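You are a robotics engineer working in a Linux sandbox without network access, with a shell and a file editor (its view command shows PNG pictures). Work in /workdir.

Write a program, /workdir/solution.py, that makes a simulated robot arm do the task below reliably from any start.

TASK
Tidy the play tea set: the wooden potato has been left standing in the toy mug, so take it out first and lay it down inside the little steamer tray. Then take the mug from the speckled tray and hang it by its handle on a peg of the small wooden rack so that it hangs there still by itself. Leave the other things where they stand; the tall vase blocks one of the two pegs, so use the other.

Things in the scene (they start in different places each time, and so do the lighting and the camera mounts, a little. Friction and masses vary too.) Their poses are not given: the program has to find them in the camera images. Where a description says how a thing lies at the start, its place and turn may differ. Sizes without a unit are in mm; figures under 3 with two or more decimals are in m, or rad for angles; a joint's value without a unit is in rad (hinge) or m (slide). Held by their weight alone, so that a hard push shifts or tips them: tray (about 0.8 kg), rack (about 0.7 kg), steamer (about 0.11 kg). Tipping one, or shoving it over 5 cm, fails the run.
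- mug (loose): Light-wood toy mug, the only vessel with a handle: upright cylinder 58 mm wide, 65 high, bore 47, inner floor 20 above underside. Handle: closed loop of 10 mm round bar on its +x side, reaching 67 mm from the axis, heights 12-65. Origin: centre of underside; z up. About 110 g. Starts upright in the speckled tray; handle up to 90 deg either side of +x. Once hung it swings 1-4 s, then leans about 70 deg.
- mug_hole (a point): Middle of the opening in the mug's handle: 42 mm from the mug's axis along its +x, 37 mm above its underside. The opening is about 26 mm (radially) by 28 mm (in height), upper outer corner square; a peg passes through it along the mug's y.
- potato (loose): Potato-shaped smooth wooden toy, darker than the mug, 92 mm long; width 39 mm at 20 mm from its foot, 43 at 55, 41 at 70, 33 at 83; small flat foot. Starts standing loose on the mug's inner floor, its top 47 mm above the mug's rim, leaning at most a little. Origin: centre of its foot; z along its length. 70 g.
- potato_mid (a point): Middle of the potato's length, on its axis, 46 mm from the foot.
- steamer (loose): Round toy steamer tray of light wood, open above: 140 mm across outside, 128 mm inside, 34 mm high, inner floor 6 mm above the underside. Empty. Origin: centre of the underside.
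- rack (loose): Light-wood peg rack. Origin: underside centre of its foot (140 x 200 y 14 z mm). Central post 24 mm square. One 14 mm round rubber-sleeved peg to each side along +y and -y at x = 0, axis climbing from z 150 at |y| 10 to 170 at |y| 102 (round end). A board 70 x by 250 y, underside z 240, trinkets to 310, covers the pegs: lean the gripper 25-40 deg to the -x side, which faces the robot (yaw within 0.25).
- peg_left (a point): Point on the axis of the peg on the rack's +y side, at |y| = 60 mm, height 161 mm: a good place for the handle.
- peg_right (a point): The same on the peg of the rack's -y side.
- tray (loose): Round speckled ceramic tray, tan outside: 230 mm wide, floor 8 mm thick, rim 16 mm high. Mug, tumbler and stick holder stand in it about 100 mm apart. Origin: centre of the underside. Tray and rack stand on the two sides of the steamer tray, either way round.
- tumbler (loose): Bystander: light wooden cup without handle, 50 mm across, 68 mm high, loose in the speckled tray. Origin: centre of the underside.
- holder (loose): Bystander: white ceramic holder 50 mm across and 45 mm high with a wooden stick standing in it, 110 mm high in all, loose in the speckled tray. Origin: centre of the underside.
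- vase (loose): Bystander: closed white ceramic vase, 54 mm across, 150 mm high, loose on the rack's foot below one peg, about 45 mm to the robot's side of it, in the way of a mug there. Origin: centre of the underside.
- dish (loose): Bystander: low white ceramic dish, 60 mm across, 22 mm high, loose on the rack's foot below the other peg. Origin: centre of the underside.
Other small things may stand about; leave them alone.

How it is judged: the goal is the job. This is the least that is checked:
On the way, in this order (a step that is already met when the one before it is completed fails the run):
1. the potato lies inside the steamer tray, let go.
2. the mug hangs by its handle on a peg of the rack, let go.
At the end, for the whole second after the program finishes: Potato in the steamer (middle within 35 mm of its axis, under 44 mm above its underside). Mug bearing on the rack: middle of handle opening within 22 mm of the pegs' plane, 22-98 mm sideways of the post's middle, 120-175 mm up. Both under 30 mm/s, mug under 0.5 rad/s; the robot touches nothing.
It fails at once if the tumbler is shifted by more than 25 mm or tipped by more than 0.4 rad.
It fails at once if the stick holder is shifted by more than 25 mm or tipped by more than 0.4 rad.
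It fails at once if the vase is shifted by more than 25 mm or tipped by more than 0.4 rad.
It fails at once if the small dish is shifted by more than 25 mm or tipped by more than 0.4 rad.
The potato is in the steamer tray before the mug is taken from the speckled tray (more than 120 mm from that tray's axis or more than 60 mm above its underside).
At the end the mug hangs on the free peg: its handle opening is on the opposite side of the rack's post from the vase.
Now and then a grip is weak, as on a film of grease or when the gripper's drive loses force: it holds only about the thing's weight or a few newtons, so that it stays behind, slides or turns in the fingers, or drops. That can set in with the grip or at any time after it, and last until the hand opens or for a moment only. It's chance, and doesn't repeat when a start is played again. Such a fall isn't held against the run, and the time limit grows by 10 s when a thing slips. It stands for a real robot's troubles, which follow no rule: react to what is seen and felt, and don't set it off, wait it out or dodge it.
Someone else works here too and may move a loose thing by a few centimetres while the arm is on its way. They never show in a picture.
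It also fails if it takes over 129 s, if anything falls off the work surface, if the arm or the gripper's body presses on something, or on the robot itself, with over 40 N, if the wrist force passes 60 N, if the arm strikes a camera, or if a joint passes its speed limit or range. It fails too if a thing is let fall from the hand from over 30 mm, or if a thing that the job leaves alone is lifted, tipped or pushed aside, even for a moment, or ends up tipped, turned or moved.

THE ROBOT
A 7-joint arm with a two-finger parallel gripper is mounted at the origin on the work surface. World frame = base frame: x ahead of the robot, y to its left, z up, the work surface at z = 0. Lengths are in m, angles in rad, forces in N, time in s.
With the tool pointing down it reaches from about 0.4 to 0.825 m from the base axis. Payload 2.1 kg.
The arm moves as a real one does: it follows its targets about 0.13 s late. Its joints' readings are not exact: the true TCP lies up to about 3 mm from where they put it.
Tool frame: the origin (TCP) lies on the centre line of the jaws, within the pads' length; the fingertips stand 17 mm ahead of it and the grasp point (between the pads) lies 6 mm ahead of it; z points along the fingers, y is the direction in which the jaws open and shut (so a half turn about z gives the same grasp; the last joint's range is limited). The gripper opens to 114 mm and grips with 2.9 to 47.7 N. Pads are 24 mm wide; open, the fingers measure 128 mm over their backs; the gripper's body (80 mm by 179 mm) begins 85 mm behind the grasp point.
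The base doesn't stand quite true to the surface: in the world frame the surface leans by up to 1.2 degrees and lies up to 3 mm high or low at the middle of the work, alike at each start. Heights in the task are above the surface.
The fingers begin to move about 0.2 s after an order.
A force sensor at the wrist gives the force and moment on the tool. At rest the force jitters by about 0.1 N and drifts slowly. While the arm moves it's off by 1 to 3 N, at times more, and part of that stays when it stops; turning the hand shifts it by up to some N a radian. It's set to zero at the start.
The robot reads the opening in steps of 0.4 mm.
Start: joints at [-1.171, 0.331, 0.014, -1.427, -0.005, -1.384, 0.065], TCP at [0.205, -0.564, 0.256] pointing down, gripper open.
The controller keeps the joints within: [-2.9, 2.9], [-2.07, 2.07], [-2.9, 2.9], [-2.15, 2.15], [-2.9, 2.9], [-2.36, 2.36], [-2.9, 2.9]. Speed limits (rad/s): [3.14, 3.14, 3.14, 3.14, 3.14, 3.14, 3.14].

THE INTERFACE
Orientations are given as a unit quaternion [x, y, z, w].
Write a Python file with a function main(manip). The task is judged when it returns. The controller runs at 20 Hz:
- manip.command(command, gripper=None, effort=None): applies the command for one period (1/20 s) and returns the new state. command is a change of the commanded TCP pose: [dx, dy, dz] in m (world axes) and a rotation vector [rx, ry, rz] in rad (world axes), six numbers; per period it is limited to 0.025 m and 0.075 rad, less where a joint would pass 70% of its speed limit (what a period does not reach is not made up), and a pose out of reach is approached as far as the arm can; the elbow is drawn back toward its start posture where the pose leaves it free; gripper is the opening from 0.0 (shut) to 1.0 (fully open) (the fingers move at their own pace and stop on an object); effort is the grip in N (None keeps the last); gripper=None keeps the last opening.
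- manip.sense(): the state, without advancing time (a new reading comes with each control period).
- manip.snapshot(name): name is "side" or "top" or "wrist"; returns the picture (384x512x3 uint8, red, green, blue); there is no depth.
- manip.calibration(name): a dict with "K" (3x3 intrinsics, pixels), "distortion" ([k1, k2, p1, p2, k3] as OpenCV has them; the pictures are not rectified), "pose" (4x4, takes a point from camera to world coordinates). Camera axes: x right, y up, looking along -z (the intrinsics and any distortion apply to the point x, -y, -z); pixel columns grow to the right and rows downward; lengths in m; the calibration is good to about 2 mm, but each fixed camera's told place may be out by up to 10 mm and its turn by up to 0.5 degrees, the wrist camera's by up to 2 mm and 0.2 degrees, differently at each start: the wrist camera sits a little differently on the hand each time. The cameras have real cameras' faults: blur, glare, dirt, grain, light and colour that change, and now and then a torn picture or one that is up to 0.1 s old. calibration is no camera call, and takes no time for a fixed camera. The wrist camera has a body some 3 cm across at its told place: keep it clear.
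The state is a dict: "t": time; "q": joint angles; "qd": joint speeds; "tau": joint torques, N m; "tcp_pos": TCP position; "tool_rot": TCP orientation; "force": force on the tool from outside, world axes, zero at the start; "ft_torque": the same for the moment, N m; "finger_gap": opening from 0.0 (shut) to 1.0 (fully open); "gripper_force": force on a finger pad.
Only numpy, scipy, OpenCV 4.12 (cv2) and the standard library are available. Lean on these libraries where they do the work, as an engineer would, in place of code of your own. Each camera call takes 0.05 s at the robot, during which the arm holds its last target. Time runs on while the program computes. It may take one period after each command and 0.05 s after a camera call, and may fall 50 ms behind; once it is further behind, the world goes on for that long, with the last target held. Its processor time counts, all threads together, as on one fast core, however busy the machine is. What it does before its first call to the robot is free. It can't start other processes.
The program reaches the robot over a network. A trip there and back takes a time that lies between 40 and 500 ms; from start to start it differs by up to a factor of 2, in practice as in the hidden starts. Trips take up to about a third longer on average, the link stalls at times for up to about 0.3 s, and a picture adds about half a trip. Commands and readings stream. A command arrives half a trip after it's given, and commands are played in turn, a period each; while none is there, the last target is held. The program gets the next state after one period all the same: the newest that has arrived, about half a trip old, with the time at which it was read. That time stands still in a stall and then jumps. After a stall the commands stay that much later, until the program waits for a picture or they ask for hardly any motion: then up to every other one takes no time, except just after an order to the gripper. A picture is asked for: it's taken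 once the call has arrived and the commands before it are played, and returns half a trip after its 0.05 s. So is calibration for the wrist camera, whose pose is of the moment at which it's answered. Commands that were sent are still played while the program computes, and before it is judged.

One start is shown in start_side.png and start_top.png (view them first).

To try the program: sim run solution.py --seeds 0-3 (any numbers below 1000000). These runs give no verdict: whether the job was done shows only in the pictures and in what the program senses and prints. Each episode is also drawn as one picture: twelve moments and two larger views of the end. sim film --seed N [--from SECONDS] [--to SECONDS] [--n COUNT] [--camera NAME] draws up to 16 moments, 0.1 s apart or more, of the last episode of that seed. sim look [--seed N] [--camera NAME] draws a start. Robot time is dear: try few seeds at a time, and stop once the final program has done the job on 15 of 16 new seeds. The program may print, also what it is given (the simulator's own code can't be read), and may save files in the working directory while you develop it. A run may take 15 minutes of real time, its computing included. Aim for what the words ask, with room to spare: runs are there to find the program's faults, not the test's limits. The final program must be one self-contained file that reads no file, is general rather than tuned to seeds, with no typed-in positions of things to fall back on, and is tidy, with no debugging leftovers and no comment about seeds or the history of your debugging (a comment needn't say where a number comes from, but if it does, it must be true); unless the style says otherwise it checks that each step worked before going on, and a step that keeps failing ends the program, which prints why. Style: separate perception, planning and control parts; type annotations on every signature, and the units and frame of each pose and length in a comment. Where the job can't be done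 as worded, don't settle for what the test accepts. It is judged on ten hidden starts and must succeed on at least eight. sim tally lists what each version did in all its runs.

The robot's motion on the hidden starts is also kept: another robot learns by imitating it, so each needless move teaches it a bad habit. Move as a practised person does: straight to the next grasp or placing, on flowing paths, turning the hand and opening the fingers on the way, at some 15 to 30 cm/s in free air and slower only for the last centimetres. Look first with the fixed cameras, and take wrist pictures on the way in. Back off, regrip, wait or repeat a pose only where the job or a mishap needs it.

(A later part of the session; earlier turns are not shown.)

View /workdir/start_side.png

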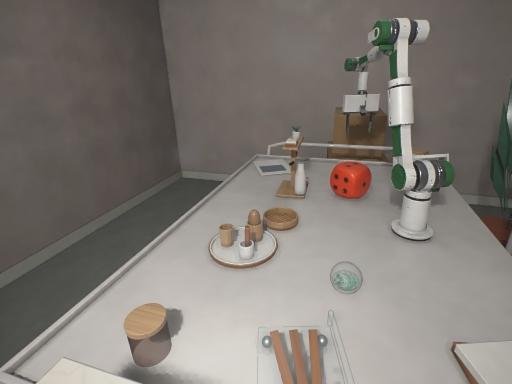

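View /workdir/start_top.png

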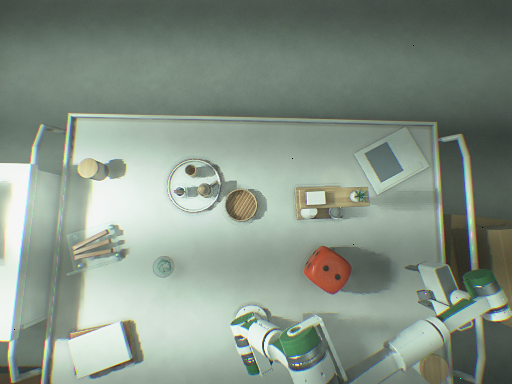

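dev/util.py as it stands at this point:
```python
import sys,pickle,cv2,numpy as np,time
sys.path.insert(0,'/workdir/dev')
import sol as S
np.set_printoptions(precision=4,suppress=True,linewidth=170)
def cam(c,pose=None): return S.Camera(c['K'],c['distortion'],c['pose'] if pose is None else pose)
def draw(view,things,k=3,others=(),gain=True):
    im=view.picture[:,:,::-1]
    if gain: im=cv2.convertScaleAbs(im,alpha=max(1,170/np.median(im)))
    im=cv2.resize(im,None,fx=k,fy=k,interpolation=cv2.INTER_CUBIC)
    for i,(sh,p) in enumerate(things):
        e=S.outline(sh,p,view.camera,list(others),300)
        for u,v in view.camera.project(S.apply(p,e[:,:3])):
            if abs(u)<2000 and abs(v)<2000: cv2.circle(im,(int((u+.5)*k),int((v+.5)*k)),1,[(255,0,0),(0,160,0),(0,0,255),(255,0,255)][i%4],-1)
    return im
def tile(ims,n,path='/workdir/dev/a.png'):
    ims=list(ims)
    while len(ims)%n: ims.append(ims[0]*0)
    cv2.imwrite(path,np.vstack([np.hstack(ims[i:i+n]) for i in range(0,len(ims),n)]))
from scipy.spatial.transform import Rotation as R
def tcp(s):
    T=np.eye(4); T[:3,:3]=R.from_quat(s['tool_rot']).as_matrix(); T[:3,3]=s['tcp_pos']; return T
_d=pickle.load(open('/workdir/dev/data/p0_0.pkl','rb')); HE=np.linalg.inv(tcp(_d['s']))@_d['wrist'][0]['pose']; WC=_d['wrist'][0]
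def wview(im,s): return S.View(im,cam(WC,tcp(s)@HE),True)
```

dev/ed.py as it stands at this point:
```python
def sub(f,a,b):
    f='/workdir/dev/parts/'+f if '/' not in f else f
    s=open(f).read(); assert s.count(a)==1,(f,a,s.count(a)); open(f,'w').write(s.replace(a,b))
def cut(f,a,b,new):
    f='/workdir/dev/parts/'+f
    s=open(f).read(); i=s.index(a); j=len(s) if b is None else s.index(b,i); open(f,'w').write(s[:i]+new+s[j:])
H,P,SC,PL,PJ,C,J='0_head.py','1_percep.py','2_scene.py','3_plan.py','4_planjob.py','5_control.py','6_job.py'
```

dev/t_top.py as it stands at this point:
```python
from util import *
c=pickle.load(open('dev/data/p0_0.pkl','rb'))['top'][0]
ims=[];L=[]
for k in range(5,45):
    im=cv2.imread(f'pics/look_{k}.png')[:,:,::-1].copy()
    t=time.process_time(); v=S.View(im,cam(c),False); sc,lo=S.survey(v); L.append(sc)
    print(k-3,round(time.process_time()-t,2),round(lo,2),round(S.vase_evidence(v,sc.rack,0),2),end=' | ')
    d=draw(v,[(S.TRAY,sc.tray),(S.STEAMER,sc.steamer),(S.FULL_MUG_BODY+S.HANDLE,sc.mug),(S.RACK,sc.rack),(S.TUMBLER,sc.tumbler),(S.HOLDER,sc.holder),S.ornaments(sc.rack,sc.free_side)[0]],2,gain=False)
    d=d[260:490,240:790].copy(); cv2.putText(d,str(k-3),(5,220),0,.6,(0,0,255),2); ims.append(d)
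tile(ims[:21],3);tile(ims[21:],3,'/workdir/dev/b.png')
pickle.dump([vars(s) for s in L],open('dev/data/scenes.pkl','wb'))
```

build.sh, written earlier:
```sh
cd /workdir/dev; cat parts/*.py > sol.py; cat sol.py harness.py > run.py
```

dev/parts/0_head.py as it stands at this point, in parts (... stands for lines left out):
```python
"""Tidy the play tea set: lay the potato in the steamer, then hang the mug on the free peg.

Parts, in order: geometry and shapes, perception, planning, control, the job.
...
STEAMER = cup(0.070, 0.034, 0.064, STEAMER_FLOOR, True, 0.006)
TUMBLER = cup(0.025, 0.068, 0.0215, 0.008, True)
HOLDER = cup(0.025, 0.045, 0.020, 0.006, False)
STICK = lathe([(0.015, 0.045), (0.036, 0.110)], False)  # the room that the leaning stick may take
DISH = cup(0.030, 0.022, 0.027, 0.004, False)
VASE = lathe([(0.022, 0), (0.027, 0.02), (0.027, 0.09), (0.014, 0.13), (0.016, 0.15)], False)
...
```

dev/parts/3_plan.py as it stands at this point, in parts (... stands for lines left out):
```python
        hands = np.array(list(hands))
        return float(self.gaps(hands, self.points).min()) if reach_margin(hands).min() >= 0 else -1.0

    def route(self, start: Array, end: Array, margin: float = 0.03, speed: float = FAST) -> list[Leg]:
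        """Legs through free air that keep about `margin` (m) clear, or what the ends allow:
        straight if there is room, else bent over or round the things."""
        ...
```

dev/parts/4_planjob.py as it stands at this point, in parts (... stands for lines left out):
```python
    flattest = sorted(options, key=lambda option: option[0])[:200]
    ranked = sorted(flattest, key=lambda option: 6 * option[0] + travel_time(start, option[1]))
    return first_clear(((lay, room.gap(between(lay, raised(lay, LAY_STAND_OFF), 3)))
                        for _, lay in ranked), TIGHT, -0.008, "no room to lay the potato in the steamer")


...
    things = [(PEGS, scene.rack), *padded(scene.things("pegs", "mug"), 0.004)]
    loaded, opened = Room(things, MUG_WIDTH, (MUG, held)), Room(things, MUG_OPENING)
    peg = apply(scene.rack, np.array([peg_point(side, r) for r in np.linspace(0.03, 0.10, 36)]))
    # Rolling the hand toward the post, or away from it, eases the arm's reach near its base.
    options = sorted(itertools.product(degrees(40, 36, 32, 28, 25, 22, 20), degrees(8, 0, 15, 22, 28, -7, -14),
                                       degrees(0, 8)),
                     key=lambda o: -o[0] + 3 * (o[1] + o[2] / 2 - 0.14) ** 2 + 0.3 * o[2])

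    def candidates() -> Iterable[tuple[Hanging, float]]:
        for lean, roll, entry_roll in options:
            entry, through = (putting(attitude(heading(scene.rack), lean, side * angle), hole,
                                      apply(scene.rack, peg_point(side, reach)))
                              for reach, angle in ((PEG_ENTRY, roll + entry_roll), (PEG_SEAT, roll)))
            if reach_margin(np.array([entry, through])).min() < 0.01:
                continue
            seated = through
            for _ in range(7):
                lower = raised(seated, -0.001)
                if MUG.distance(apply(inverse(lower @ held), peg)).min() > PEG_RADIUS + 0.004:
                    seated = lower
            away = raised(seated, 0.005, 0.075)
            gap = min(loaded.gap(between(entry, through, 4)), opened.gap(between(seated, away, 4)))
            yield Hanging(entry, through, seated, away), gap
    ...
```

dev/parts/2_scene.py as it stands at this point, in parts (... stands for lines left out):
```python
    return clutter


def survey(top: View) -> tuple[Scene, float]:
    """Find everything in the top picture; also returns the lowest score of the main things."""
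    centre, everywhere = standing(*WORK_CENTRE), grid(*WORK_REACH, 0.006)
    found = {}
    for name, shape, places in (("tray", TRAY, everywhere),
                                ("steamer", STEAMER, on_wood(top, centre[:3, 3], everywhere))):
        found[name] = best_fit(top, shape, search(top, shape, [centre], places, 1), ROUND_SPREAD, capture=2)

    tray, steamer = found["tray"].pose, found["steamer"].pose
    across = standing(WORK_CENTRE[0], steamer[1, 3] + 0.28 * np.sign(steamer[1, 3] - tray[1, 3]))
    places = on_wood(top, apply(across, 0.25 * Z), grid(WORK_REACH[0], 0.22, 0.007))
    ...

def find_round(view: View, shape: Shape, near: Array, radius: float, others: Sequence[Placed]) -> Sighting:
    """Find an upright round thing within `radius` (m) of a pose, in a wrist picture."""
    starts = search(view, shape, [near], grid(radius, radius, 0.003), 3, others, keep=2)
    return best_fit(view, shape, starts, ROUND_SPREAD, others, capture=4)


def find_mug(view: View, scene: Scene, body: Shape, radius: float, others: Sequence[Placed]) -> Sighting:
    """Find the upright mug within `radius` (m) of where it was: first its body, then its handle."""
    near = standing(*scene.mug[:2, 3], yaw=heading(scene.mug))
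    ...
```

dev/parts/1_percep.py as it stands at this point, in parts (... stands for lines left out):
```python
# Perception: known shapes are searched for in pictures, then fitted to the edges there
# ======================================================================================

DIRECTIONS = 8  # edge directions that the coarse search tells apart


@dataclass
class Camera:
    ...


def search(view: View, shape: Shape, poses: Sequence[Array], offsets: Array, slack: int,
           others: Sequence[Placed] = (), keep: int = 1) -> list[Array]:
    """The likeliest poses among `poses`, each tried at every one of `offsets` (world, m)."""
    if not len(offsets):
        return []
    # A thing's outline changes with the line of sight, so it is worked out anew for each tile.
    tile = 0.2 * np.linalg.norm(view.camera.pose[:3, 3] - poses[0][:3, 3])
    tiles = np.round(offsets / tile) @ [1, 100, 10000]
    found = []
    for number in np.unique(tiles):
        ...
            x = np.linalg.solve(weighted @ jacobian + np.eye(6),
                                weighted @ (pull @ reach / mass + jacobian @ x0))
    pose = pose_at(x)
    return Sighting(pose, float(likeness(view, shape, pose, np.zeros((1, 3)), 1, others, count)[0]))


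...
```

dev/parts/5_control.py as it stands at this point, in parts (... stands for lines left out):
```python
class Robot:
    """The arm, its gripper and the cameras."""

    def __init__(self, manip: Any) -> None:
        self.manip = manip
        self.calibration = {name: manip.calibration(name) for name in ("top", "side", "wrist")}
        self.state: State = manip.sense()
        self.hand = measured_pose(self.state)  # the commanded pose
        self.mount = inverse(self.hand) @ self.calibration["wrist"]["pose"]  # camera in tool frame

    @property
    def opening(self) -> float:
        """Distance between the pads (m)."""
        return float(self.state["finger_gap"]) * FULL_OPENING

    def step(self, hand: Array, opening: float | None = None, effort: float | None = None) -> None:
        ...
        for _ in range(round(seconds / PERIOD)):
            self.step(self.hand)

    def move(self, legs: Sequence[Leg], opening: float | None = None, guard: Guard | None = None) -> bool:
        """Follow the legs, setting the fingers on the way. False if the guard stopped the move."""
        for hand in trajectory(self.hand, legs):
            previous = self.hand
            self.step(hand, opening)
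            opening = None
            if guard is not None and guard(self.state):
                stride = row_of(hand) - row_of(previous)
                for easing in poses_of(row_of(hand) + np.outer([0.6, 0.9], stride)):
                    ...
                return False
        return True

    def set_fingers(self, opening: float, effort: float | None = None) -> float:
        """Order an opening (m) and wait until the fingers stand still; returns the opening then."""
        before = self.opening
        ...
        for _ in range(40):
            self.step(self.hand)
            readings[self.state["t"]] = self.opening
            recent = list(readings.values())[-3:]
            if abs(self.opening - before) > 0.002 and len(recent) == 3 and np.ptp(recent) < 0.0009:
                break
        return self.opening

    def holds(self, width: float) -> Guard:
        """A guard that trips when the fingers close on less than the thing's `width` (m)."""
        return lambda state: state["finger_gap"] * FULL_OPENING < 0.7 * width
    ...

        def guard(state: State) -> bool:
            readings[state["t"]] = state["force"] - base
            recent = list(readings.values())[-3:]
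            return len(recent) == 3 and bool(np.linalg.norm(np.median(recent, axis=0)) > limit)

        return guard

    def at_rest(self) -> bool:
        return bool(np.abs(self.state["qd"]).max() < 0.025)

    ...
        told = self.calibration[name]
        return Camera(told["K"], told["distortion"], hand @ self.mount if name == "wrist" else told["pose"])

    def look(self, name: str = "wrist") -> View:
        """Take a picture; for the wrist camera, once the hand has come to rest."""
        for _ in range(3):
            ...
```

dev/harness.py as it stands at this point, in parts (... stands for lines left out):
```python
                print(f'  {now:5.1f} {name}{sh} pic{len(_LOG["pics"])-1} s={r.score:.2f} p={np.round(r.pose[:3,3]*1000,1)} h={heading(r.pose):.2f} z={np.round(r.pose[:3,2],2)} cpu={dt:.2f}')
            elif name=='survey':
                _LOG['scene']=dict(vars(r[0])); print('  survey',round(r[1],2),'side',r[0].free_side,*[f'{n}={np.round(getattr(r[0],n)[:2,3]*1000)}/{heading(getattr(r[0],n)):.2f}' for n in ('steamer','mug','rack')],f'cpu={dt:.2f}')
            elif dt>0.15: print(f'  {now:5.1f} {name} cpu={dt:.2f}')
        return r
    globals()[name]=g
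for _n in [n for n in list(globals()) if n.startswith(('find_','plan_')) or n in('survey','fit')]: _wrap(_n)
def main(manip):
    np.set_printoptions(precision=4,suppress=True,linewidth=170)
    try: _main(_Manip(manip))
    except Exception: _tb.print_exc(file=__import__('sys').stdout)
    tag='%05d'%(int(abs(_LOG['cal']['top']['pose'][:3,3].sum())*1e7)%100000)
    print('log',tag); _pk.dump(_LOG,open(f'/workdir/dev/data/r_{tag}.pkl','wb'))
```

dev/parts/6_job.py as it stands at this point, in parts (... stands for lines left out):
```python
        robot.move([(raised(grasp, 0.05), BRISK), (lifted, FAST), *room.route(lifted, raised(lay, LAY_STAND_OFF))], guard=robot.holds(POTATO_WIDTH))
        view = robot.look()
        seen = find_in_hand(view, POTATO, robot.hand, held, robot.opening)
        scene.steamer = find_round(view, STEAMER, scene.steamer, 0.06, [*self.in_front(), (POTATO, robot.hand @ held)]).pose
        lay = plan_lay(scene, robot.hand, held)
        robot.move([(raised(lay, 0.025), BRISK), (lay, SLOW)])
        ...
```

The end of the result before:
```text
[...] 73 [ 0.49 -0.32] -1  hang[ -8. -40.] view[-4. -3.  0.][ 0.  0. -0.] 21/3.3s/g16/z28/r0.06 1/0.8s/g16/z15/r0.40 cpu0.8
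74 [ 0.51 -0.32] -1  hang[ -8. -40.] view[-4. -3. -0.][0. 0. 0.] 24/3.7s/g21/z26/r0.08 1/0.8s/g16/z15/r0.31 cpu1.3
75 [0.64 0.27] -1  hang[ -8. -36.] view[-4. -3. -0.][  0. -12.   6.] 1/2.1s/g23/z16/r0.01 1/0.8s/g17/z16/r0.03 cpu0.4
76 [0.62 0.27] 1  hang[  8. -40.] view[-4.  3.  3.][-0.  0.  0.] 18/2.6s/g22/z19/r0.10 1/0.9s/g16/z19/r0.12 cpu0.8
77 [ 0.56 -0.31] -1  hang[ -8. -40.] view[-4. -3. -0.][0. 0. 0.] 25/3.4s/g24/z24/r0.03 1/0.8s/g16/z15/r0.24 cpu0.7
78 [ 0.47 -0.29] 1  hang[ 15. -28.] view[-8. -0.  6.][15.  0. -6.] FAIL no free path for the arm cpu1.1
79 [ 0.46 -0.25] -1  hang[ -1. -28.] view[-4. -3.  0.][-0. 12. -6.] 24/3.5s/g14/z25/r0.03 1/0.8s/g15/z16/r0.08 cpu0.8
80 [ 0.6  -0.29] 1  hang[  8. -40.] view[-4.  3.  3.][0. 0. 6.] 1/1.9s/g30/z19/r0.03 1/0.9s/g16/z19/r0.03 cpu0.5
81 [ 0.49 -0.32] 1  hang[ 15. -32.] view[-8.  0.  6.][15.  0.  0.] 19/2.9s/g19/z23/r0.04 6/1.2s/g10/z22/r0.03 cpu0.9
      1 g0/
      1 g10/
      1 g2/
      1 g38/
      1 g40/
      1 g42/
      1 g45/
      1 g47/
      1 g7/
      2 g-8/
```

```bash
cd /workdir; cat > dev/t12.py <<'E'
from util import *
L={i:d for i,d,_ in pickle.load(open('dev/data/scenes2.pkl','rb'))}
fc=S.first_clear
def fc2(c,w,l,why):
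    c=list(c); print(why,w,[round(g*1000) for _,g in c][:70]); return fc(c,w,l,why)
for i in (45,69,78,57):
    sc=S.Scene(**dict(L[i],clutter=[])); sc.potato=sc.steamer@S.shift(0,0,.006)@S.LYING; S.first_clear=fc
    g,op=S.plan_mug_grasp(sc); held=S.as_gripped(g,sc.mug,False)
    try:
        if i==57: S.first_clear=fc2
        h=S.plan_hanging(sc,held); v=S.plan_rack_view(sc,held,h.entry,cam(WC,HE)); S.first_clear=fc2
        rm=S.Room(sc.things('mug'),.058,(S.MUG,held)); print(i,S.row_of(g),S.row_of(v),rm.gap([S.raised(g,.05)]),rm.gap([v])); rm.route(S.raised(g,.05),v)
    except S.JobFailed as e: print(e)
# stick
d=pickle.load(open('dev/data/r_66885.pkl','rb'))
def ray(i,u,v):
    c=cam(WC,tcp(d['pics'][i][2])@HE); return c
for i,top,cen in ((2,(522,178),(487,228)),(6,(163,797-480),(197,730-480))):
    c=ray(i,0,0); print(c.at_height(np.array([top])/1.25,.112),c.at_height(np.array([cen])/1.25,.048))
E
python3 dev/t12.py
```

```text
45 [ 0.4807 -0.3711  0.0558  0.7864  0.      0.    ] [ 0.4514  0.3501  0.1726  0.1385 -0.0698 -0.4887] 0.012647079303860664 0.04965443164110184
no free path for the arm -0.006 [-1000, -24, -21, -20, -24, -22, -21, -24, -21, -20]
no free path for the arm
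69 [ 0.4571 -0.2382  0.0577  0.6375  0.      0.    ] [ 0.5931  0.2864  0.1643  0.1032 -0.0698 -0.6283] 0.010221544653177261 0.028033047914505005
no free path for the arm -0.006 [-47, -22, -18, -15, -21, -18, -15, -21, -17, -15]
no free path for the arm
78 [0.6327 0.2147 0.0628 0.7724 0.     0.    ] [ 0.3261 -0.1774  0.2265  0.418   0.2618 -0.5934] 0.02749447338283062 0.031190354377031326
no free path for the arm -0.006 [-45, -25, -23, -21, -24, -23, -21, -25, -23, -22]
no free path for the arm
the free peg is out of the arm's reach 0.003 [-12, -19, -19]
the free peg is out of the arm's reach
[[ 0.5264 -0.1325  0.112 ]] [[ 0.5234 -0.134   0.048 ]]
[[ 0.5211 -0.135   0.112 ]] [[ 0.5252 -0.1288  0.048 ]]
```

```bash
cd /workdir/dev; python3 - <<'E'
from ed import *
sub(H,'lathe([(0.015, 0.045), (0.036, 0.110)], False)','lathe([(0.015, 0.045), (0.021, 0.110)], False)')
sub(PL,'''    def route(self''','''    def lift_and_route(self, start: Array, least: float, end: Array) -> list[Leg]:
        """Legs that rise by `least` (m), or until there is room to move off, and then go to `end`."""
        toward = shift(*(0.04 * unit((end - start)[:3, 3] * [1, 1, 0])))
        heights = np.arange(least, 0.14, 0.02)
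        lifted = next((hand for hand in (raised(start, height) for height in heights)
                       if self.gap([hand, toward @ hand]) > 0.022), raised(start, heights[-1]))
        return [(raised(start, least - 0.005), BRISK), (lifted, FAST), *self.route(lifted, end)]

    def route(self''')
cut(PJ,'    # Rolling the hand toward','            seated = through','''    # Rolling the hand toward the post, or away from it, eases the arm's reach near its base.
    leans, rolls, extra = np.array(np.meshgrid(degrees(40, 36, 32, 28, 25, 22), degrees(8, 0, 15, 22, 28, -7, -14),
                                               degrees(0, 8))).reshape(3, -1)

    def threaded(reach: float, roll: Array) -> Array:
        hands = poses_of(np.column_stack([np.zeros((len(roll), 3)), heading(scene.rack) + 0 * roll,
                                          side * roll, -leans]))
        hands[:, :3, 3] = apply(scene.rack, peg_point(side, reach)) - hands[:, :3, :3] @ hole
        return hands

    entries, throughs = threaded(PEG_ENTRY, rolls + extra), threaded(PEG_SEAT, rolls)
    spare = np.minimum(reach_margin(entries), reach_margin(throughs))
    costs = -leans + 3 * (rolls + extra / 2 - 0.14) ** 2 + 0.3 * extra + 2 * np.maximum(0.08 - spare, 0)
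    order = [k for k in np.argsort(costs) if spare[k] > 0.005]

    def candidates() -> Iterable[tuple[Hanging, float]]:
        for entry, through in zip(entries[order], throughs[order]):
''')
# ---- perception of loose things
cut(SC,'def find_mug(',None,'''def find_mug(view: View, scene: Scene, body: Shape, centre: Array, radius: float,
             others: Sequence[Placed]) -> Sighting:
    """Find the upright mug within `radius` (m) of a world point: first its body, then its handle."""
    near = standing(*centre[:2], yaw=heading(scene.mug))
    places = on_wood(view, apply(near, 0.05 * Z), scene.places_round(near[:3, 3], radius, 0.003))
    sightings = []
    for start in search(view, body, [near], places, 3, others, keep=4):
        upright = fit(view, body, start, ROUND_SPREAD, others, capture=4).pose
        for angles in (np.arange(-0.2, 0.21, 0.1), np.arange(-np.pi, np.pi, 0.1)):
            hiding = [(body, upright), *others]
            turned = search(view, HANDLE, turns_of(upright, angles), HERE, 3, hiding)[0]
            whole = fit(view, body + HANDLE, turned, TURNED_SPREAD, others, capture=3)
            handle = likeness(view, HANDLE, whole.pose, HERE, 2, hiding)[0]
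            sightings.append(Sighting(whole.pose, min(whole.score, handle + 0.1)))
            if sightings[-1].score > SURE:
                return sightings[-1]
    return best_of(sightings)


def find_potato_in_mug(view: View, mug: Array, others: Sequence[Placed]) -> Sighting:
    """The potato stands on the mug's floor, but may lean."""
    return fit(view, POTATO, mug @ shift(0, 0, MUG_FLOOR), (0.001, 0.001, 0.0005, 0.03, 0.03, 0),
               [(MUG, mug), *others], capture=4)


def find_loose_potato(view: View, scene: Scene, centre: Array, radius: float, others: Sequence[Placed],
                      yaws: Iterable[float] = np.arange(0, np.pi, np.pi / 12)) -> Sighting:
    """Find the potato, lying or standing, within `radius` (m) of a world point."""
    near = standing(*centre[:2])
    pixel = np.linalg.norm(view.camera.pose[:3, 3] - near[:3, 3]) / view.camera.matrix[0, 0]  # m
    slack = 4 if pixel < 0.002 else 1
    places = scene.places_round(near[:3, 3], radius, max(slack * pixel, 0.002))
    for shape, pose in scene.things("potato", "tray", "steamer"):
        places = places[shape.distance(apply(inverse(pose), apply(near, 0.02 * Z) + places)) > 0.012]
    places = on_wood(view, apply(near, 0.025 * Z), places)
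    hiding = [(STEAMER, scene.steamer), *others]
    starts = [*search(view, POTATO, [pose @ LYING for pose in turns_of(near, yaws)], places, slack, hiding, 5),
              *search(view, POTATO, [near], places, slack, hiding)]
    # Lying, the potato's own x axis points down; it may rest a little tilted on a rim.
    return best_of(fit(view, POTATO, start, (0.002, 0.01, 0.01, 0.2, 0.05, 0) if start[2, 2] < 0.7
                       else ROUND_SPREAD, hiding, slack + 1, POTATO_MID) for start in starts)


def find_in_hand(view: View, shape: Shape, hand: Array, held: Array, opening: float) -> Sighting:
    """Find a held thing, expected at `held`; that pose and the one found are in the tool frame.

    The thing's own y axis lies along the jaws. Between the pads it can turn about that axis and
    slide square to it.
    """
    others = [(fingers(opening), hand)]
    start, pivot = hand @ held, apply(inverse(held), GRASP_POINT)
    found = fit(view, shape, start, (0.002, 0.002, 0.001, 0.01, 0.03, 0.05), others, 8, pivot)
    if found.score < SURE:
        slides = grid(0.027, 0.027, 0.003)[:, :2] @ hand[:3, [0, 2]].T
        turned = [start @ shift(*pivot) @ turn(angle * Y) @ shift(*-pivot) for angle in np.arange(-1.8, 1.81, 0.2)]
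        starts = search(view, shape, turned, slides, 6, others, keep=4, tile=1.0)
        slipped = best_fit(view, shape, starts, (0.008, 0.002, 0.008, 0.01, 0.2, 0.05), others, 10, pivot)
        if slipped.score > found.score + 0.1:
            found = slipped
    return Sighting(inverse(hand) @ found.pose, found.score)


def find_rack(view: View, scene: Scene, others: Sequence[Placed]) -> Sighting:
    """Find the rack near where it was, in a wrist picture; the score also needs the pegs to show."""
    sightings = []
    for radius, angles in ((0.015, (0.0,)), (0.05, (-0.08, 0.0, 0.08))):
        starts = search(view, RACK, turns_of(scene.rack, angles), grid(radius, radius, 0.0025), 4, others, 2)
        whole = best_fit(view, RACK, starts, (0.01, 0.01, 0.001, 0.002, 0.002, 0.05), others)
        pegs = likeness(view, PEGS, whole.pose, HERE, 2, [(RACK_FRAME, whole.pose), *others])[0]
        sightings.append(Sighting(whole.pose, min(whole.score + 0.1, pegs)))
        if sightings[-1].score > SURE:
            break
    return best_of(sightings)


def find_hanging_mug(view: View, scene: Scene, others: Sequence[Placed]) -> Sighting:
    """Find the mug as it hangs on the free peg, by the upper outer corner of its handle."""
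    corner = np.array([0.0495, 0.0, 0.048])  # mug frame: where the peg's axis then passes
    seat = scene.rack @ shift(*peg_point(scene.free_side, 0.065))
    poses = [seat @ turn(twist * Z) @ turn(-lean * Y) @ shift(*-corner)
             for lean in np.radians([62, 74]) for twist in (-0.2, 0.0, 0.2)]
    along = np.array([peg_point(scene.free_side, reach) for reach in np.arange(0.035, 0.1, 0.002)])
    hiding = [(RACK, scene.rack), *others]
    starts = search(view, MUG, poses, apply(scene.rack, along) - seat[:3, 3], 4, hiding, keep=3, tile=1.0)
    return best_fit(view, MUG, starts, (0.002, 0.006, 0.002, 0.15, 0.15, 0.15), hiding, 6, corner)


def peg_through_handle(scene: Scene, mug: Array) -> bool:
    """Whether the free peg passes through the handle's opening of a mug at this pose."""
    root, end = apply(inverse(mug) @ scene.rack, np.array([peg_point(scene.free_side, r) for r in (0.02, 0.098)]))
    if root[1] * end[1] >= 0:
        return False
    crossing = root + (end - root) * root[1] / (root[1] - end[1])
    return bool(np.abs(crossing - MUG_HOLE).max() < 0.016)
''')
sub(P,"others: Sequence[Placed] = (), keep: int = 1) -> list[Array]:","others: Sequence[Placed] = (), keep: int = 1, tile: float = 0.25) -> list[Array]:")
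sub(P,'''is worked out anew for each tile.
    tile = 0.2 * np.linalg.norm(view.camera.pose[:3, 3] - poses[0][:3, 3])
    tiles = np.round(offsets / tile) @ [1, 100, 10000]''','''is worked out anew for each `tile` (rad).
    distance = np.linalg.norm(view.camera.pose[:3, 3] - poses[0][:3, 3])
    tiles = np.round(offsets / (tile * distance)) @ [1, 100, 10000]''')
sub(P,"np.zeros((1, 3)), 1, others","HERE, 1, others")
sub(P,"tells apart\n","tells apart\nHERE = np.zeros((1, 3))  # no offset\n")
sub(SC,'''    starts = search(view, shape, [near], grid(radius, radius, 0.003), 3, others, keep=2)
''','''    starts = search(view, shape, [near], grid(radius, radius, 0.003), 3, others, keep=1 + (radius > 0.02))
''')
# ---- control
cut(C,'    def __init__(self, manip','    @property','''    def __init__(self, manip: Any) -> None:
        self.manip = manip
        manip.command(np.zeros(6))  # the arm settles on its first target while the cameras answer
        self.calibration = {name: manip.calibration(name) for name in ("top", "side")}
        self.first_picture = self.look_from("top")
        self.calibration["wrist"] = manip.calibration("wrist")
        self.state: State = manip.sense()
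        self.hand = measured_pose(self.state)  # the commanded pose
        self.mount = inverse(self.hand) @ self.calibration["wrist"]["pose"]  # camera in the tool frame

''')
cut(C,'    def set_fingers','    def holds','''    def order_fingers(self, opening: float, effort: float | None = None) -> None:
        self.ordered_from = self.opening
        self.step(self.hand, opening, effort)

    def await_fingers(self) -> float:
        """Wait until the fingers have moved as ordered and stand still; returns their opening (m)."""
        readings = {}
        for _ in range(40):
            self.step(self.hand)
            readings[self.state["t"]] = self.opening
            recent = list(readings.values())[-2:]
            if abs(self.opening - self.ordered_from) > 0.002 and len(recent) == 2 and np.ptp(recent) < 0.0005:
                break
        return self.opening

''')
sub(C,"        self.hand = measured_pose(self.state)  # the commanded pose\n","        self.hand = measured_pose(self.state)  # the commanded pose\n        self.ordered_from = self.opening\n")
cut(C,'    def at_rest',None,'''    def camera(self, name: str, pose: Array) -> Camera:
        return Camera(self.calibration[name]["K"], self.calibration[name]["distortion"], pose)

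    def look_from(self, name: str) -> View:
        """A picture from a fixed camera."""
        return View(self.manip.snapshot(name), self.camera(name, self.calibration[name]["pose"]), False)

    def settle(self, seconds: float) -> None:
        """Let about this long pass at the arm between its last command and the next call.

        Each command also nudges the elbow, which makes the hand sway, so the waiting is done
        with a call that commands nothing and is answered after a trip there and back.
        """
        self.manip.calibration("wrist")
        start, calls = self.manip.sense()["t"], 0
        while calls == 0 or (self.manip.sense()["t"] - start) * (1 + 1 / calls) < seconds:
            if calls == 0 and self.trip >= seconds:
                break
            self.manip.calibration("wrist")
            calls += 1

    def look(self, settle: float = 0.25) -> View:
        """A picture from the wrist camera, after `settle` (s) for the hand to come to rest."""
        if settle:
            self.settle(settle)
        picture = self.manip.snapshot("wrist")
        self.state = self.manip.sense()
        seen_from = measured_pose(self.state)
        # The controller drops what it can't reach in a period, so carry on from where the arm is.
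        if settle and np.abs(seen_from - self.hand)[:3].max() > 0.004:
            self.hand = seen_from
        return View(picture, self.camera("wrist", seen_from @ self.mount), True)

    def seen_from(self, view: View) -> Array:
        """The hand's pose when a wrist picture was taken."""
        return view.camera.pose @ inverse(self.mount)
''')
cut(C,'''        self.manip.calibration("wrist")
        start, calls''','    def look(self','''        for _ in range(int(np.ceil(seconds / self.trip))):
            self.manip.calibration("wrist")

''')
sub(C,'''        self.calibration["wrist"] = manip.calibration("wrist")
        self.state: State = manip.sense()
''','''        asked = manip.sense()["t"]
        self.calibration["wrist"] = manip.calibration("wrist")
        self.state: State = manip.sense()
        self.trip = float(np.clip(self.state["t"] - asked, 0.05, 0.3))  # s, there and back
''')
sub(C,"list(readings.values())[-3:]\n            return len(recent) == 3","list(readings.values())[-5:]\n            return len(recent) == 5")
sub(C,"def holds(","def drops(")
E
cat > parts/6_job.py <<'E'


# ======================================================================================
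# The job
# ======================================================================================

POTATO_GRIP, MUG_GRIP = 20.0, 25.0  # N
TRIES = 4                           # of a step, before the program gives up


class Job:
    """The steps of the job. Each one checks its result and raises Mishap if it went wrong."""

    def __init__(self, robot: Robot) -> None:
        self.robot = robot
        self.scene = self.first_look()
        self.corrected = False             # whether the wrist camera has checked the top camera
        self.lost_at: Array | None = None  # world point near which the thing in work went missing

    def run(self) -> None:
        for step, purpose in ((self.stow_potato, "lay the potato in the steamer"),
                              (self.hang_mug, "hang the mug")):
            for tries in itertools.count(1):
                try:
                    step()
                    break
                except Mishap as mishap:
                    print(f"Try {tries} to {purpose}: {mishap}.")
                    if tries == TRIES:
                        raise JobFailed(f"could not {purpose} in {TRIES} tries") from mishap
        print("The potato lies in the steamer and the mug hangs still on the free peg.")

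    def first_look(self) -> Scene:
        scene, score = survey(self.robot.first_picture)
        for _ in range(2):
            if score < 0.3:
                scene, score = max((scene, score), survey(self.robot.look_from("top")), key=lambda s: s[1])
        if score < 0.18:
            raise JobFailed("the top camera does not show tray, steamer, rack and mug")
        return scene

    # ---- shared by both things ----

    def hand_in(self, view: View) -> list[Placed]:
        """The fingers, as they hide part of a wrist picture."""
        return [(fingers(self.robot.opening), self.robot.seen_from(view))]

    def see(self, find: Callable[[View], Sighting], settle: float = 0.25) -> tuple[Sighting, View]:
        """Find a thing in a wrist picture; in a second one if the first is poor."""
        view = self.robot.look(settle)
        seen = find(view), view
        if seen[0].score < FAINT + 0.05:
            view = self.robot.look(0.0)
            seen = max(seen, (find(view), view), key=lambda pair: pair[0].score)
        return seen

    def travel(self, end: Array, opening: float, rise: float = 0.0) -> None:
        """Take the empty hand to a pose, first up by `rise` (m), setting the fingers on the way."""
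        robot = self.robot
        room = Room(padded(self.scene.things(), 0.0 if self.corrected else 0.012), opening)
        if rise:
            robot.move(room.lift_and_route(robot.hand, rise, end), opening, after=0.45)
        elif travel_time(robot.hand, end) > 0.02:
            robot.move(room.route(robot.hand, end), opening)

    def take(self, grasp: Array, opening: float, grip: float) -> None:
        """From the stand-off, bring the fingers round a thing and order them shut."""
        aside = np.linalg.norm((inverse(grasp) @ self.robot.hand)[:2, 3])
        lined_up = [(raised(grasp, 0, 0.065), BRISK)] if aside > 0.015 else []
        self.robot.move([*lined_up, (raised(grasp, 0, 0.03), BRISK), (grasp, SLOW)], opening)
        self.robot.order_fingers(0.0, grip)

    def check_grip(self, width: float, opening: float) -> None:
        """The fingers have to stop on a thing of this `width` (m); else they open and draw back."""
        robot = self.robot
        gap = robot.await_fingers()
        if not width - 0.008 < gap < width + 0.004:
            robot.order_fingers(opening)
            robot.await_fingers()
            robot.move([(raised(robot.hand, 0, STAND_OFF), BRISK)])
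            raise Mishap(f"the fingers stopped at {gap * 1000:.0f} mm")

    def carry(self, legs: Sequence[Leg], width: float, name: str) -> None:
        """Move a held thing of this `width` (m), and stop if it leaves the fingers."""
        start = self.robot.hand[:3, 3]
        if not self.robot.move(legs, guard=self.robot.drops(width)):
            place = self.robot.state["tcp_pos"]
            if np.linalg.norm((place - start)[:2]) > 0.005:
                self.lost_at = place
            raise Mishap(f"the {name} slipped out of the fingers")

    def check_held(self, width: float, name: str) -> None:
        if self.robot.drops(width)(self.robot.state):
            self.lost_at = self.robot.state["tcp_pos"]
            raise Mishap(f"the {name} slipped out of the fingers")

    def look_for(self, find: Callable[[View, Array, float, list[Placed]], Sighting], name: str) -> Array:
        """Find a lost thing: from above where it went missing, else anywhere in the top picture."""
        place, self.lost_at = self.lost_at, None
        self.travel(plan_lookout(self.scene, place, POTATO_OPENING), POTATO_OPENING)
        view = self.robot.look()
        seen = find(view, place, 0.25, self.hand_in(view))
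        if seen.score < SURE:
            far = find(self.robot.look_from("top"), standing(*WORK_CENTRE)[:3, 3], WORK_REACH[1], [])
            seen = best_of([seen, far])
        if seen.score < FAINT:
            self.lost_at = place
            raise Mishap(f"the {name} is nowhere to be seen")
        return seen.pose

    # ---- the potato ----

    def find_potato(self, view: View, centre: Array, radius: float, others: list[Placed]) -> Sighting:
        """Find the potato in the mug, or else within `radius` (m) of a world point."""
        scene = self.scene
        mug = find_mug(view, scene, FULL_MUG_BODY, scene.mug[:3, 3], min(radius, 0.15), others)
        inside = find_potato_in_mug(view, mug.pose, others) if mug.score > FAINT else best_of([])
        inside.score = min(inside.score, mug.score + 0.05)
        if inside.score < SURE:
            loose = find_loose_potato(view, scene, centre, radius, others)
            if loose.score > inside.score:
                return loose
        if inside.score > FAINT:
            scene.mug = mug.pose
        return inside

    def approach_potato(self) -> Array:
        """Go to the stand-off before the potato and find it from there; returns the grasp."""
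        robot, scene = self.robot, self.scene

        def find(view: View) -> Sighting:
            others = self.hand_in(view)
            if not self.corrected:
                tray = find_round(view, TRAY, scene.tray, 0.03, others)
                if tray.score > FAINT:
                    scene.correct(tray.pose)
                    self.corrected = True
            if scene.potato_in_mug():
                return self.find_potato(view, scene.mug[:3, 3], 0.06, others)
            return find_loose_potato(view, scene, apply(scene.potato, POTATO_MID), 0.06, others)

        for _ in range(TRIES):
            self.travel(raised(plan_potato_grasp(scene, robot.hand), 0, STAND_OFF), POTATO_OPENING)
            seen, _ = self.see(find)
            if seen.score < FAINT:
                self.lost_at = apply(scene.potato, POTATO_MID)
                raise Mishap("the potato is not where it was")
            scene.potato = seen.pose
            grasp = plan_potato_grasp(scene, robot.hand)
            if travel_time(robot.hand, raised(grasp, 0, STAND_OFF)) < 0.25:
                return grasp
        raise Mishap("the potato does not stay put")

    def stow_potato(self) -> None:
        robot, scene = self.robot, self.scene
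        if self.lost_at is not None:
            scene.potato = self.look_for(self.find_potato, "potato")
            if scene.potato_lies_in_steamer():
                return
        grasp = self.approach_potato()
        if scene.potato_lies_in_steamer():
            return
        self.take(grasp, POTATO_OPENING, POTATO_GRIP)
        held = as_gripped(grasp, scene.potato, True)
        lay = plan_lay(scene, raised(grasp, 0.07), held)
        room = Room(scene.things("potato"), POTATO_WIDTH, (POTATO, held))
        legs = room.lift_and_route(grasp, 0.065, raised(lay, LAY_STAND_OFF))
        self.check_grip(POTATO_WIDTH, POTATO_OPENING)
        self.carry(legs, POTATO_WIDTH, "potato")
        self.lay_down(held)

    def lay_down(self, held: Array) -> None:
        """From above the steamer, lay the potato in it and let go."""
        robot, scene = self.robot, self.scene
        for _ in range(TRIES):
            steamer, view = self.see(lambda view: find_round(
                view, STEAMER, scene.steamer, 0.06, [*self.hand_in(view), (POTATO, robot.seen_from(view) @ held)]))
            self.check_held(POTATO_WIDTH, "potato")
            if steamer.score < FAINT:
                scene.steamer = survey_steamer(robot.look_from("top")).pose
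            else:
                scene.steamer = steamer.pose
            in_hand = find_in_hand(view, POTATO, robot.seen_from(view), held, robot.opening)
            if in_hand.score > FAINT:
                held = in_hand.pose
            lay = plan_lay(scene, robot.hand, held)
            above = raised(lay, LAY_STAND_OFF)
            if steamer.score >= FAINT and travel_time(robot.hand, above) < 0.25:
                break
            self.carry(Room(scene.things("potato"), POTATO_WIDTH, (POTATO, held)).route(robot.hand, above),
                       POTATO_WIDTH, "potato")
        else:
            raise JobFailed("the potato can't be lined up with the steamer")
        aside = np.linalg.norm((above - robot.hand)[:2, 3])
        lined_up = [(raised(lay, 0.05), BRISK)] if aside > 0.01 else []
        self.carry([*lined_up, (raised(lay, 0.02), BRISK), (lay, SLOW)], POTATO_WIDTH, "potato")
        robot.order_fingers(LAY_OPENING)
        robot.hold(0.45)
        scene.potato = lay @ held
        along = np.arctan2(scene.potato[1, 2], scene.potato[0, 2]) + np.array([-0.15, 0, 0.15])
        view = robot.look(0.0)
        seen = find_loose_potato(view, scene, apply(scene.potato, POTATO_MID), 0.02, self.hand_in(view), along)
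        if seen.score > FAINT:
            scene.potato = seen.pose
        self.rise = 0.045
        if seen.score < FAINT or not scene.potato_lies_in_steamer():
            self.lost_at = scene.steamer[:3, 3]
            raise Mishap("the potato is not seen to lie in the steamer")

    # ---- the mug ----

    def approach_mug(self) -> tuple[Array, float]:
        """Go to the stand-off over the mug and find it from there; returns grasp and opening."""
        robot, scene = self.robot, self.scene
        for _ in range(TRIES):
            grasp, opening = plan_mug_grasp(scene)
            self.travel(raised(grasp, 0, STAND_OFF), opening)
            seen, view = self.see(lambda view: find_mug(view, scene, MUG_BODY, scene.mug[:3, 3], 0.06,
                                                        self.hand_in(view)))
            if seen.score < FAINT:
                self.lost_at = scene.mug[:3, 3]
                raise Mishap("the mug does not stand where it did")
            scene.mug = seen.pose
            grasp, opening = plan_mug_grasp(scene)
            if travel_time(robot.hand, raised(grasp, 0, STAND_OFF)) < 0.35:
                return grasp, opening
        raise Mishap("the mug does not stay put")

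    def hang_mug(self) -> None:
        robot, scene = self.robot, self.scene
        if self.lost_at is not None:
            scene.mug = self.look_for(lambda view, *where: find_mug(view, scene, MUG_BODY, *where), "mug")
        grasp, opening = self.approach_mug()
        self.take(grasp, opening, MUG_GRIP)
        held = as_gripped(grasp, scene.mug, False)
        legs = Room(scene.things("mug"), MUG_WIDTH, (MUG, held)).lift_and_route(grasp, 0.035, self.rack_view(held))
        self.check_grip(MUG_WIDTH, opening)
        self.carry(legs, MUG_WIDTH, "mug")
        self.let_hang(self.thread(held))

    def rack_view(self, held: Array) -> Array:
        entry = plan_hanging(self.scene, held).entry
        return plan_rack_view(self.scene, held, entry, self.robot.camera("wrist", self.robot.mount))

    def see_mug_in_hand(self, view: View, held: Array) -> Array:
        self.check_held(MUG_WIDTH, "mug")
        seen = find_in_hand(view, MUG, self.robot.seen_from(view), held, self.robot.opening)
        return seen.pose if seen.score > FAINT else held

    def thread(self, held: Array) -> Hanging:
        """From the pose that shows the free peg, slide the handle onto it."""
        robot, scene = self.robot, self.scene
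        for _ in range(TRIES):
            view = robot.look(0.4)
            held = self.see_mug_in_hand(view, held)
            others = [*self.hand_in(view), (MUG, robot.seen_from(view) @ held)]
            rack = find_rack(view, scene, others)
            ready = rack.score > FAINT
            if ready:
                scene.rack = rack.pose
                if vase_evidence(view, scene.rack, 2, others) * scene.free_side < -0.1:
                    print("The vase blocks this peg after all; going to the other.")
                    scene.free_side, ready = -scene.free_side, False
            room = Room(scene.things("mug"), MUG_WIDTH, (MUG, held))
            if ready:
                hanging = plan_hanging(scene, held)
                self.carry_on = robot.move([*room.route(robot.hand, hanging.entry, 0.015, BRISK),
                                            (hanging.through, SLOW), (hanging.seated, SLOW)], guard=robot.feels(3.5))
                view = robot.look(0.0 if self.carry_on else 0.25)
                if robot.drops(MUG_WIDTH)(robot.state):
                    return hanging  # it slipped from the fingers, maybe onto the peg
                held = self.see_mug_in_hand(view, held)
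                if peg_through_handle(scene, robot.hand @ held):
                    return hanging
                print("The handle missed the peg; drawing back to look again.")
                robot.move([(hanging.entry, SLOW)])
            self.carry(room.route(robot.hand, self.rack_view(held), 0.02, BRISK), MUG_WIDTH, "mug")
        raise JobFailed("the handle can't be brought onto the peg")

    def let_hang(self, hanging: Hanging) -> None:
        """Let go, draw back, and watch until the mug hangs still."""
        robot, scene = self.robot, self.scene
        robot.order_fingers(MUG_OPENING)
        robot.hold(0.3)
        robot.move([(hanging.away, BRISK)])
        robot.hold(2.0)
        before, still = None, 0
        for _ in range(8):
            view = robot.look(0.0)
            seen = find_hanging_mug(view, scene, self.hand_in(view))
            hangs = seen.score > FAINT and peg_through_handle(scene, seen.pose)
            still = still + 1 if hangs and before is not None and same_picture(before, view, seen.pose) else 0
            if still:
                return
            before = view
        self.lost_at = apply(scene.rack, np.array([-0.08, scene.free_side * 0.08, 0.0]))
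        raise Mishap("the mug is not seen to hang still on the peg")


def main(manip: Any) -> None:
    try:
        Job(Robot(manip)).run()
    except JobFailed as failure:
        print(f"Stopped: {failure}.")
E
python3 - <<'E'
from ed import *
cut(J,'    def travel(','    def take(','''    def travel(self, end: Array, opening: float) -> None:
        """Take the empty hand to a pose, setting the fingers on the way."""
        robot = self.robot
        things = padded(self.scene.things(), 0.0 if self.corrected else 0.012)
        room = Room(things, max(opening, robot.opening))
        if room.gap([robot.hand]) < 0.015 and robot.hand[2, 3] < 0.1:  # still among the things
            robot.move(room.lift_and_route(robot.hand, 0.045, end), opening, delay=0.35)
        elif travel_time(robot.hand, end) > 0.02:
            robot.move(room.route(robot.hand, end), opening)

''')
sub(J,"        self.rise = 0.045\n","")
s=open('parts/6_job.py').read().replace('self.carry_on','arrived'); open('parts/6_job.py','w').write(s)
sub(J,'''            still = still + 1 if hangs and before is not None and same_picture(before, view, seen.pose) else 0
            if still:
''','''            if hangs and before is not None and image_shift(before, view, MUG, seen.pose) < 0.7:
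''')
sub(J,"before, still = None, 0","before = None")
sub(C,'''guard: Guard | None = None) -> bool:
        """Follow the legs, setting the fingers on the way. False if the guard stopped the move."""
        for hand in trajectory(self.hand, legs):
            previous = self.hand
            self.step(hand, opening)
            opening = None
''','''guard: Guard | None = None,
             delay: float = 0.0) -> bool:
        """Follow the legs, ordering an `opening` (m) after `delay` (s). False if the guard stopped it."""
        for tick, hand in enumerate(trajectory(self.hand, legs)):
            previous = self.hand
            self.step(hand, opening if tick == round(delay / PERIOD) else None)
''')
sub(SC,'def survey(top','''def survey_steamer(top: View) -> Sighting:
    centre = standing(*WORK_CENTRE)
    places = on_wood(top, centre[:3, 3], grid(*WORK_REACH, 0.006))
    return best_fit(top, STEAMER, search(top, STEAMER, [centre], places, 1), ROUND_SPREAD, capture=2)


def survey(top''')
cut(SC,'    centre, everywhere =','    tray, steamer = found','''    starts = search(top, TRAY, [standing(*WORK_CENTRE)], grid(*WORK_REACH, 0.006), 1, tile=0.5)
    found = {"tray": best_fit(top, TRAY, starts, ROUND_SPREAD, capture=2), "steamer": survey_steamer(top)}

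''')
open('parts/2_scene.py','a').write('''

def image_shift(first: View, second: View, shape: Shape, pose: Array) -> float:
    """How far (pixels) a thing at `pose` moved between two pictures from the same place."""
    rows, columns = second.index(second.camera.project(apply(pose, shape.points)))
    patch = np.s_[rows.min():rows.max() + 1, columns.min():columns.max() + 1]
    a, b = (cv2.normalize(view.shades[patch][..., 0], None, 0, 255, cv2.NORM_MINMAX, cv2.CV_8U)
            for view in (first, second))
    flow = cv2.calcOpticalFlowFarneback(a, b, None, 0.5, 3, 21, 3, 5, 1.1, 0)
    return float(np.median(np.linalg.norm(flow[rows - rows.min(), columns - columns.min()], axis=1)))
''')
sub('/workdir/dev/harness.py',"or n in('survey','fit')]","and n!='find_clutter' or n in('survey','image_shift','vase_evidence')]")
sub('/workdir/dev/harness.py',"            elif dt>0.15","            elif isinstance(r,float): print(f'  {now:5.1f} {name} {r:.2f}')\n            elif name=='plan_hanging': print('        hang',np.degrees(row_of(r.entry)[4:]).round(),f'cpu={dt:.2f}')\n            elif name=='plan_lay': print('        lay',np.degrees(row_of(r)[3:]).round(),f'cpu={dt:.2f}')\n            elif dt>0.15")
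sub('/workdir/dev/harness.py',"def main(manip):","""_look=Robot.look
def _lk(self,settle=0.25):
    h=self.hand; v=_look(self,settle); e=measured_pose(self.state)-h
    if settle and np.abs(e).max()>.0015: print('        off',(e[:3,3]*1000).round(1),round(np.abs(e[:3,:3]).max(),4),'qd',np.abs(self.state['qd']).max().round(3),'trip',self.trip)
    return v
Robot.look=_lk
def main(manip):""")
E
sh build.sh; cd ..; python3 dev/t_top.py; cat > dev/t13.py <<'E'
from util import *
for tag in ('66885','43044'):
    L=pickle.load(open(f'/workdir/dev/data/r_{tag}.pkl','rb')); P=L['pics']
    sc,_=S.survey(S.View(P[0][1],cam(L['cal']['top']),False))
    def V(i): return wview(*P[i][1:]),[(S.fingers(P[i][2]['finger_gap']*.114),tcp(P[i][2]))]
    def pr(n,f):
        t=time.process_time(); r=f(); print(n,r.pose[:3,3],round(r.score,2),round(time.process_time()-t,2)); return r
    for i in (2,6):
        v,o=V(i)
        for n,sh in (('tray',S.TRAY),('tumbler',S.TUMBLER),('holder',S.HOLDER)):
            r=pr(n,lambda:S.find_round(v,sh,getattr(sc,n),.03,o)); print('      bias',(r.pose-getattr(sc,n))[:2,3])
    sc.rack=[c for c in L['calls'] if c[0]=='find_rack'][0][3]; sc.steamer=[c for c in L['calls'] if c[0]=='find_round'][0][3]
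    v,o=V(4 if tag=='66885' else 5); pr('laid',lambda:S.find_loose_potato(v,sc,sc.steamer[:3,3],.03,o))
    v,o=V(13); r=pr('hung',lambda:S.find_hanging_mug(v,sc,o)); print(S.peg_through_handle(sc,r.pose),[round(S.image_shift(V(i-1)[0],V(i)[0],S.MUG,r.pose),2) for i in range(9,14)], (S.inverse(sc.rack)@r.pose).round(2))
    pr('loose',lambda:S.find_loose_potato(v,sc,sc.steamer[:3,3],.25,o))
E
python3 dev/t13.py
```

```text
2 1.08 0.42 0.08 | 3 1.26 0.53 -0.22 | 4 1.13 0.59 -0.09 | 5 0.64 0.49 0.38 | 6 0.92 0.16 0.04 | 7 1.19 0.57 0.19 | 8 0.95 0.51 -0.26 | 9 1.04 0.35 -0.1 | 10 1.11 0.5 -0.18 | 11 0.91 0.34 0.2 | 12 1.08 0.57 0.29 | 13 0.94 0.3 0.19 | 14 1.03 0.51 0.01 | 15 1.06 0.56 0.24 | 16 1.39 0.44 0.24 | 17 0.94 0.61 -0.23 | 18 1.16 0.5 0.28 | 19 1.71 0.55 -0.12 | 20 1.24 0.5 0.02 | 21 1.15 0.53 0.31 | 22 1.08 0.47 -0.18 | 23 0.88 0.54 0.25 | 24 0.87 0.55 0.31 | 25 1.08 0.4 0.18 | 26 0.85 0.59 0.44 | 27 0.92 0.55 0.08 | 28 0.91 0.56 0.21 | 29 0.93 0.54 0.39 | 30 0.98 0.57 -0.33 | 31 1.36 0.43 -0.22 | 32 0.79 0.45 0.21 | 33 1.04 0.55 -0.09 | 34 1.01 0.55 0.41 | 35 1.33 0.53 0.1 | 36 0.86 0.54 0.4 | 37 1.16 0.5 0.06 | 38 1.39 0.52 -0.24 | 39 0.98 0.39 0.03 | 40 0.99 0.54 -0.18 | 41 0.7 0.47 -0.25 | tray [ 0.56   -0.1816 -0.0051] 0.63 0.07
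      bias [0.0014 0.006 ]
tumbler [ 0.5388 -0.231   0.0023] 0.45 0.02
      bias [0.0016 0.0058]
holder [ 0.5171 -0.1354  0.0036] 0.4 0.02
      bias [-0.0039  0.013 ]
tray [ 0.5588 -0.1789 -0.005 ] 0.57 0.07
      bias [0.0002 0.0086]
tumbler [ 0.5296 -0.232   0.0023] 0.53 0.03
      bias [-0.0075  0.0048]
holder [ 0.5121 -0.1433  0.0037] 0.24 0.02
      bias [-0.0089  0.0052]
laid [0.5483 0.0145 0.0277] 0.6 0.23
hung [0.6197 0.3525 0.0979] 0.63 0.22
True [3.41, 2.0, 0.35, 0.12, 0.15] [[ 0.36  0.28 -0.89  0.02]
 [-0.12  0.96  0.26  0.05]
 [ 0.92  0.01  0.38  0.1 ]
 [ 0.    0.    0.    1.  ]]
loose [0.5839 0.2171 0.0365] 0.34 0.28
tray [ 0.6636  0.1528 -0.0013] 0.72 0.04
      bias [ 0.0103 -0.0048]
tumbler [0.7239 0.1455 0.0062] 0.57 0.02
      bias [ 0.001  -0.0032]
holder [0.6309 0.1014 0.0062] 0.51 0.01
      bias [ 0.015  -0.0123]
tray [ 0.6613  0.1453 -0.0013] 0.68 0.05
      bias [ 0.008  -0.0123]
tumbler [0.7273 0.1385 0.0062] 0.67 0.01
      bias [ 0.0044 -0.0102]
holder [0.6327 0.097  0.0061] 0.44 0.01
      bias [ 0.0168 -0.0167]
laid [ 0.5155 -0.1237  0.0236] 0.52 0.33
hung [ 0.6226 -0.2083  0.0896] 0.55 0.12
True [2.45, 0.23, 0.24, 0.4, 0.19] [[ 0.46 -0.01 -0.89  0.02]
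 [-0.    1.   -0.01  0.06]
 [ 0.89  0.    0.46  0.1 ]
 [ 0.    0.    0.    1.  ]]
loose [ 0.5138 -0.127   0.0236] 0.57 1.03
Traceback (most recent call last):
  File "/workdir/dev/t_top.py", line 11, in <module>
    pickle.dump([vars(s) for s in L],open('dev/data/scenes.pkl','wb'))
    ~~~~~~~~~~~^^^^^^^^^^^^^^^^^^^^^^^^^^^^^^^^^^^^^^^^^^^^^^^^^^^^^^^
AttributeError: Can't get local object 'box.<locals>.solid'
```

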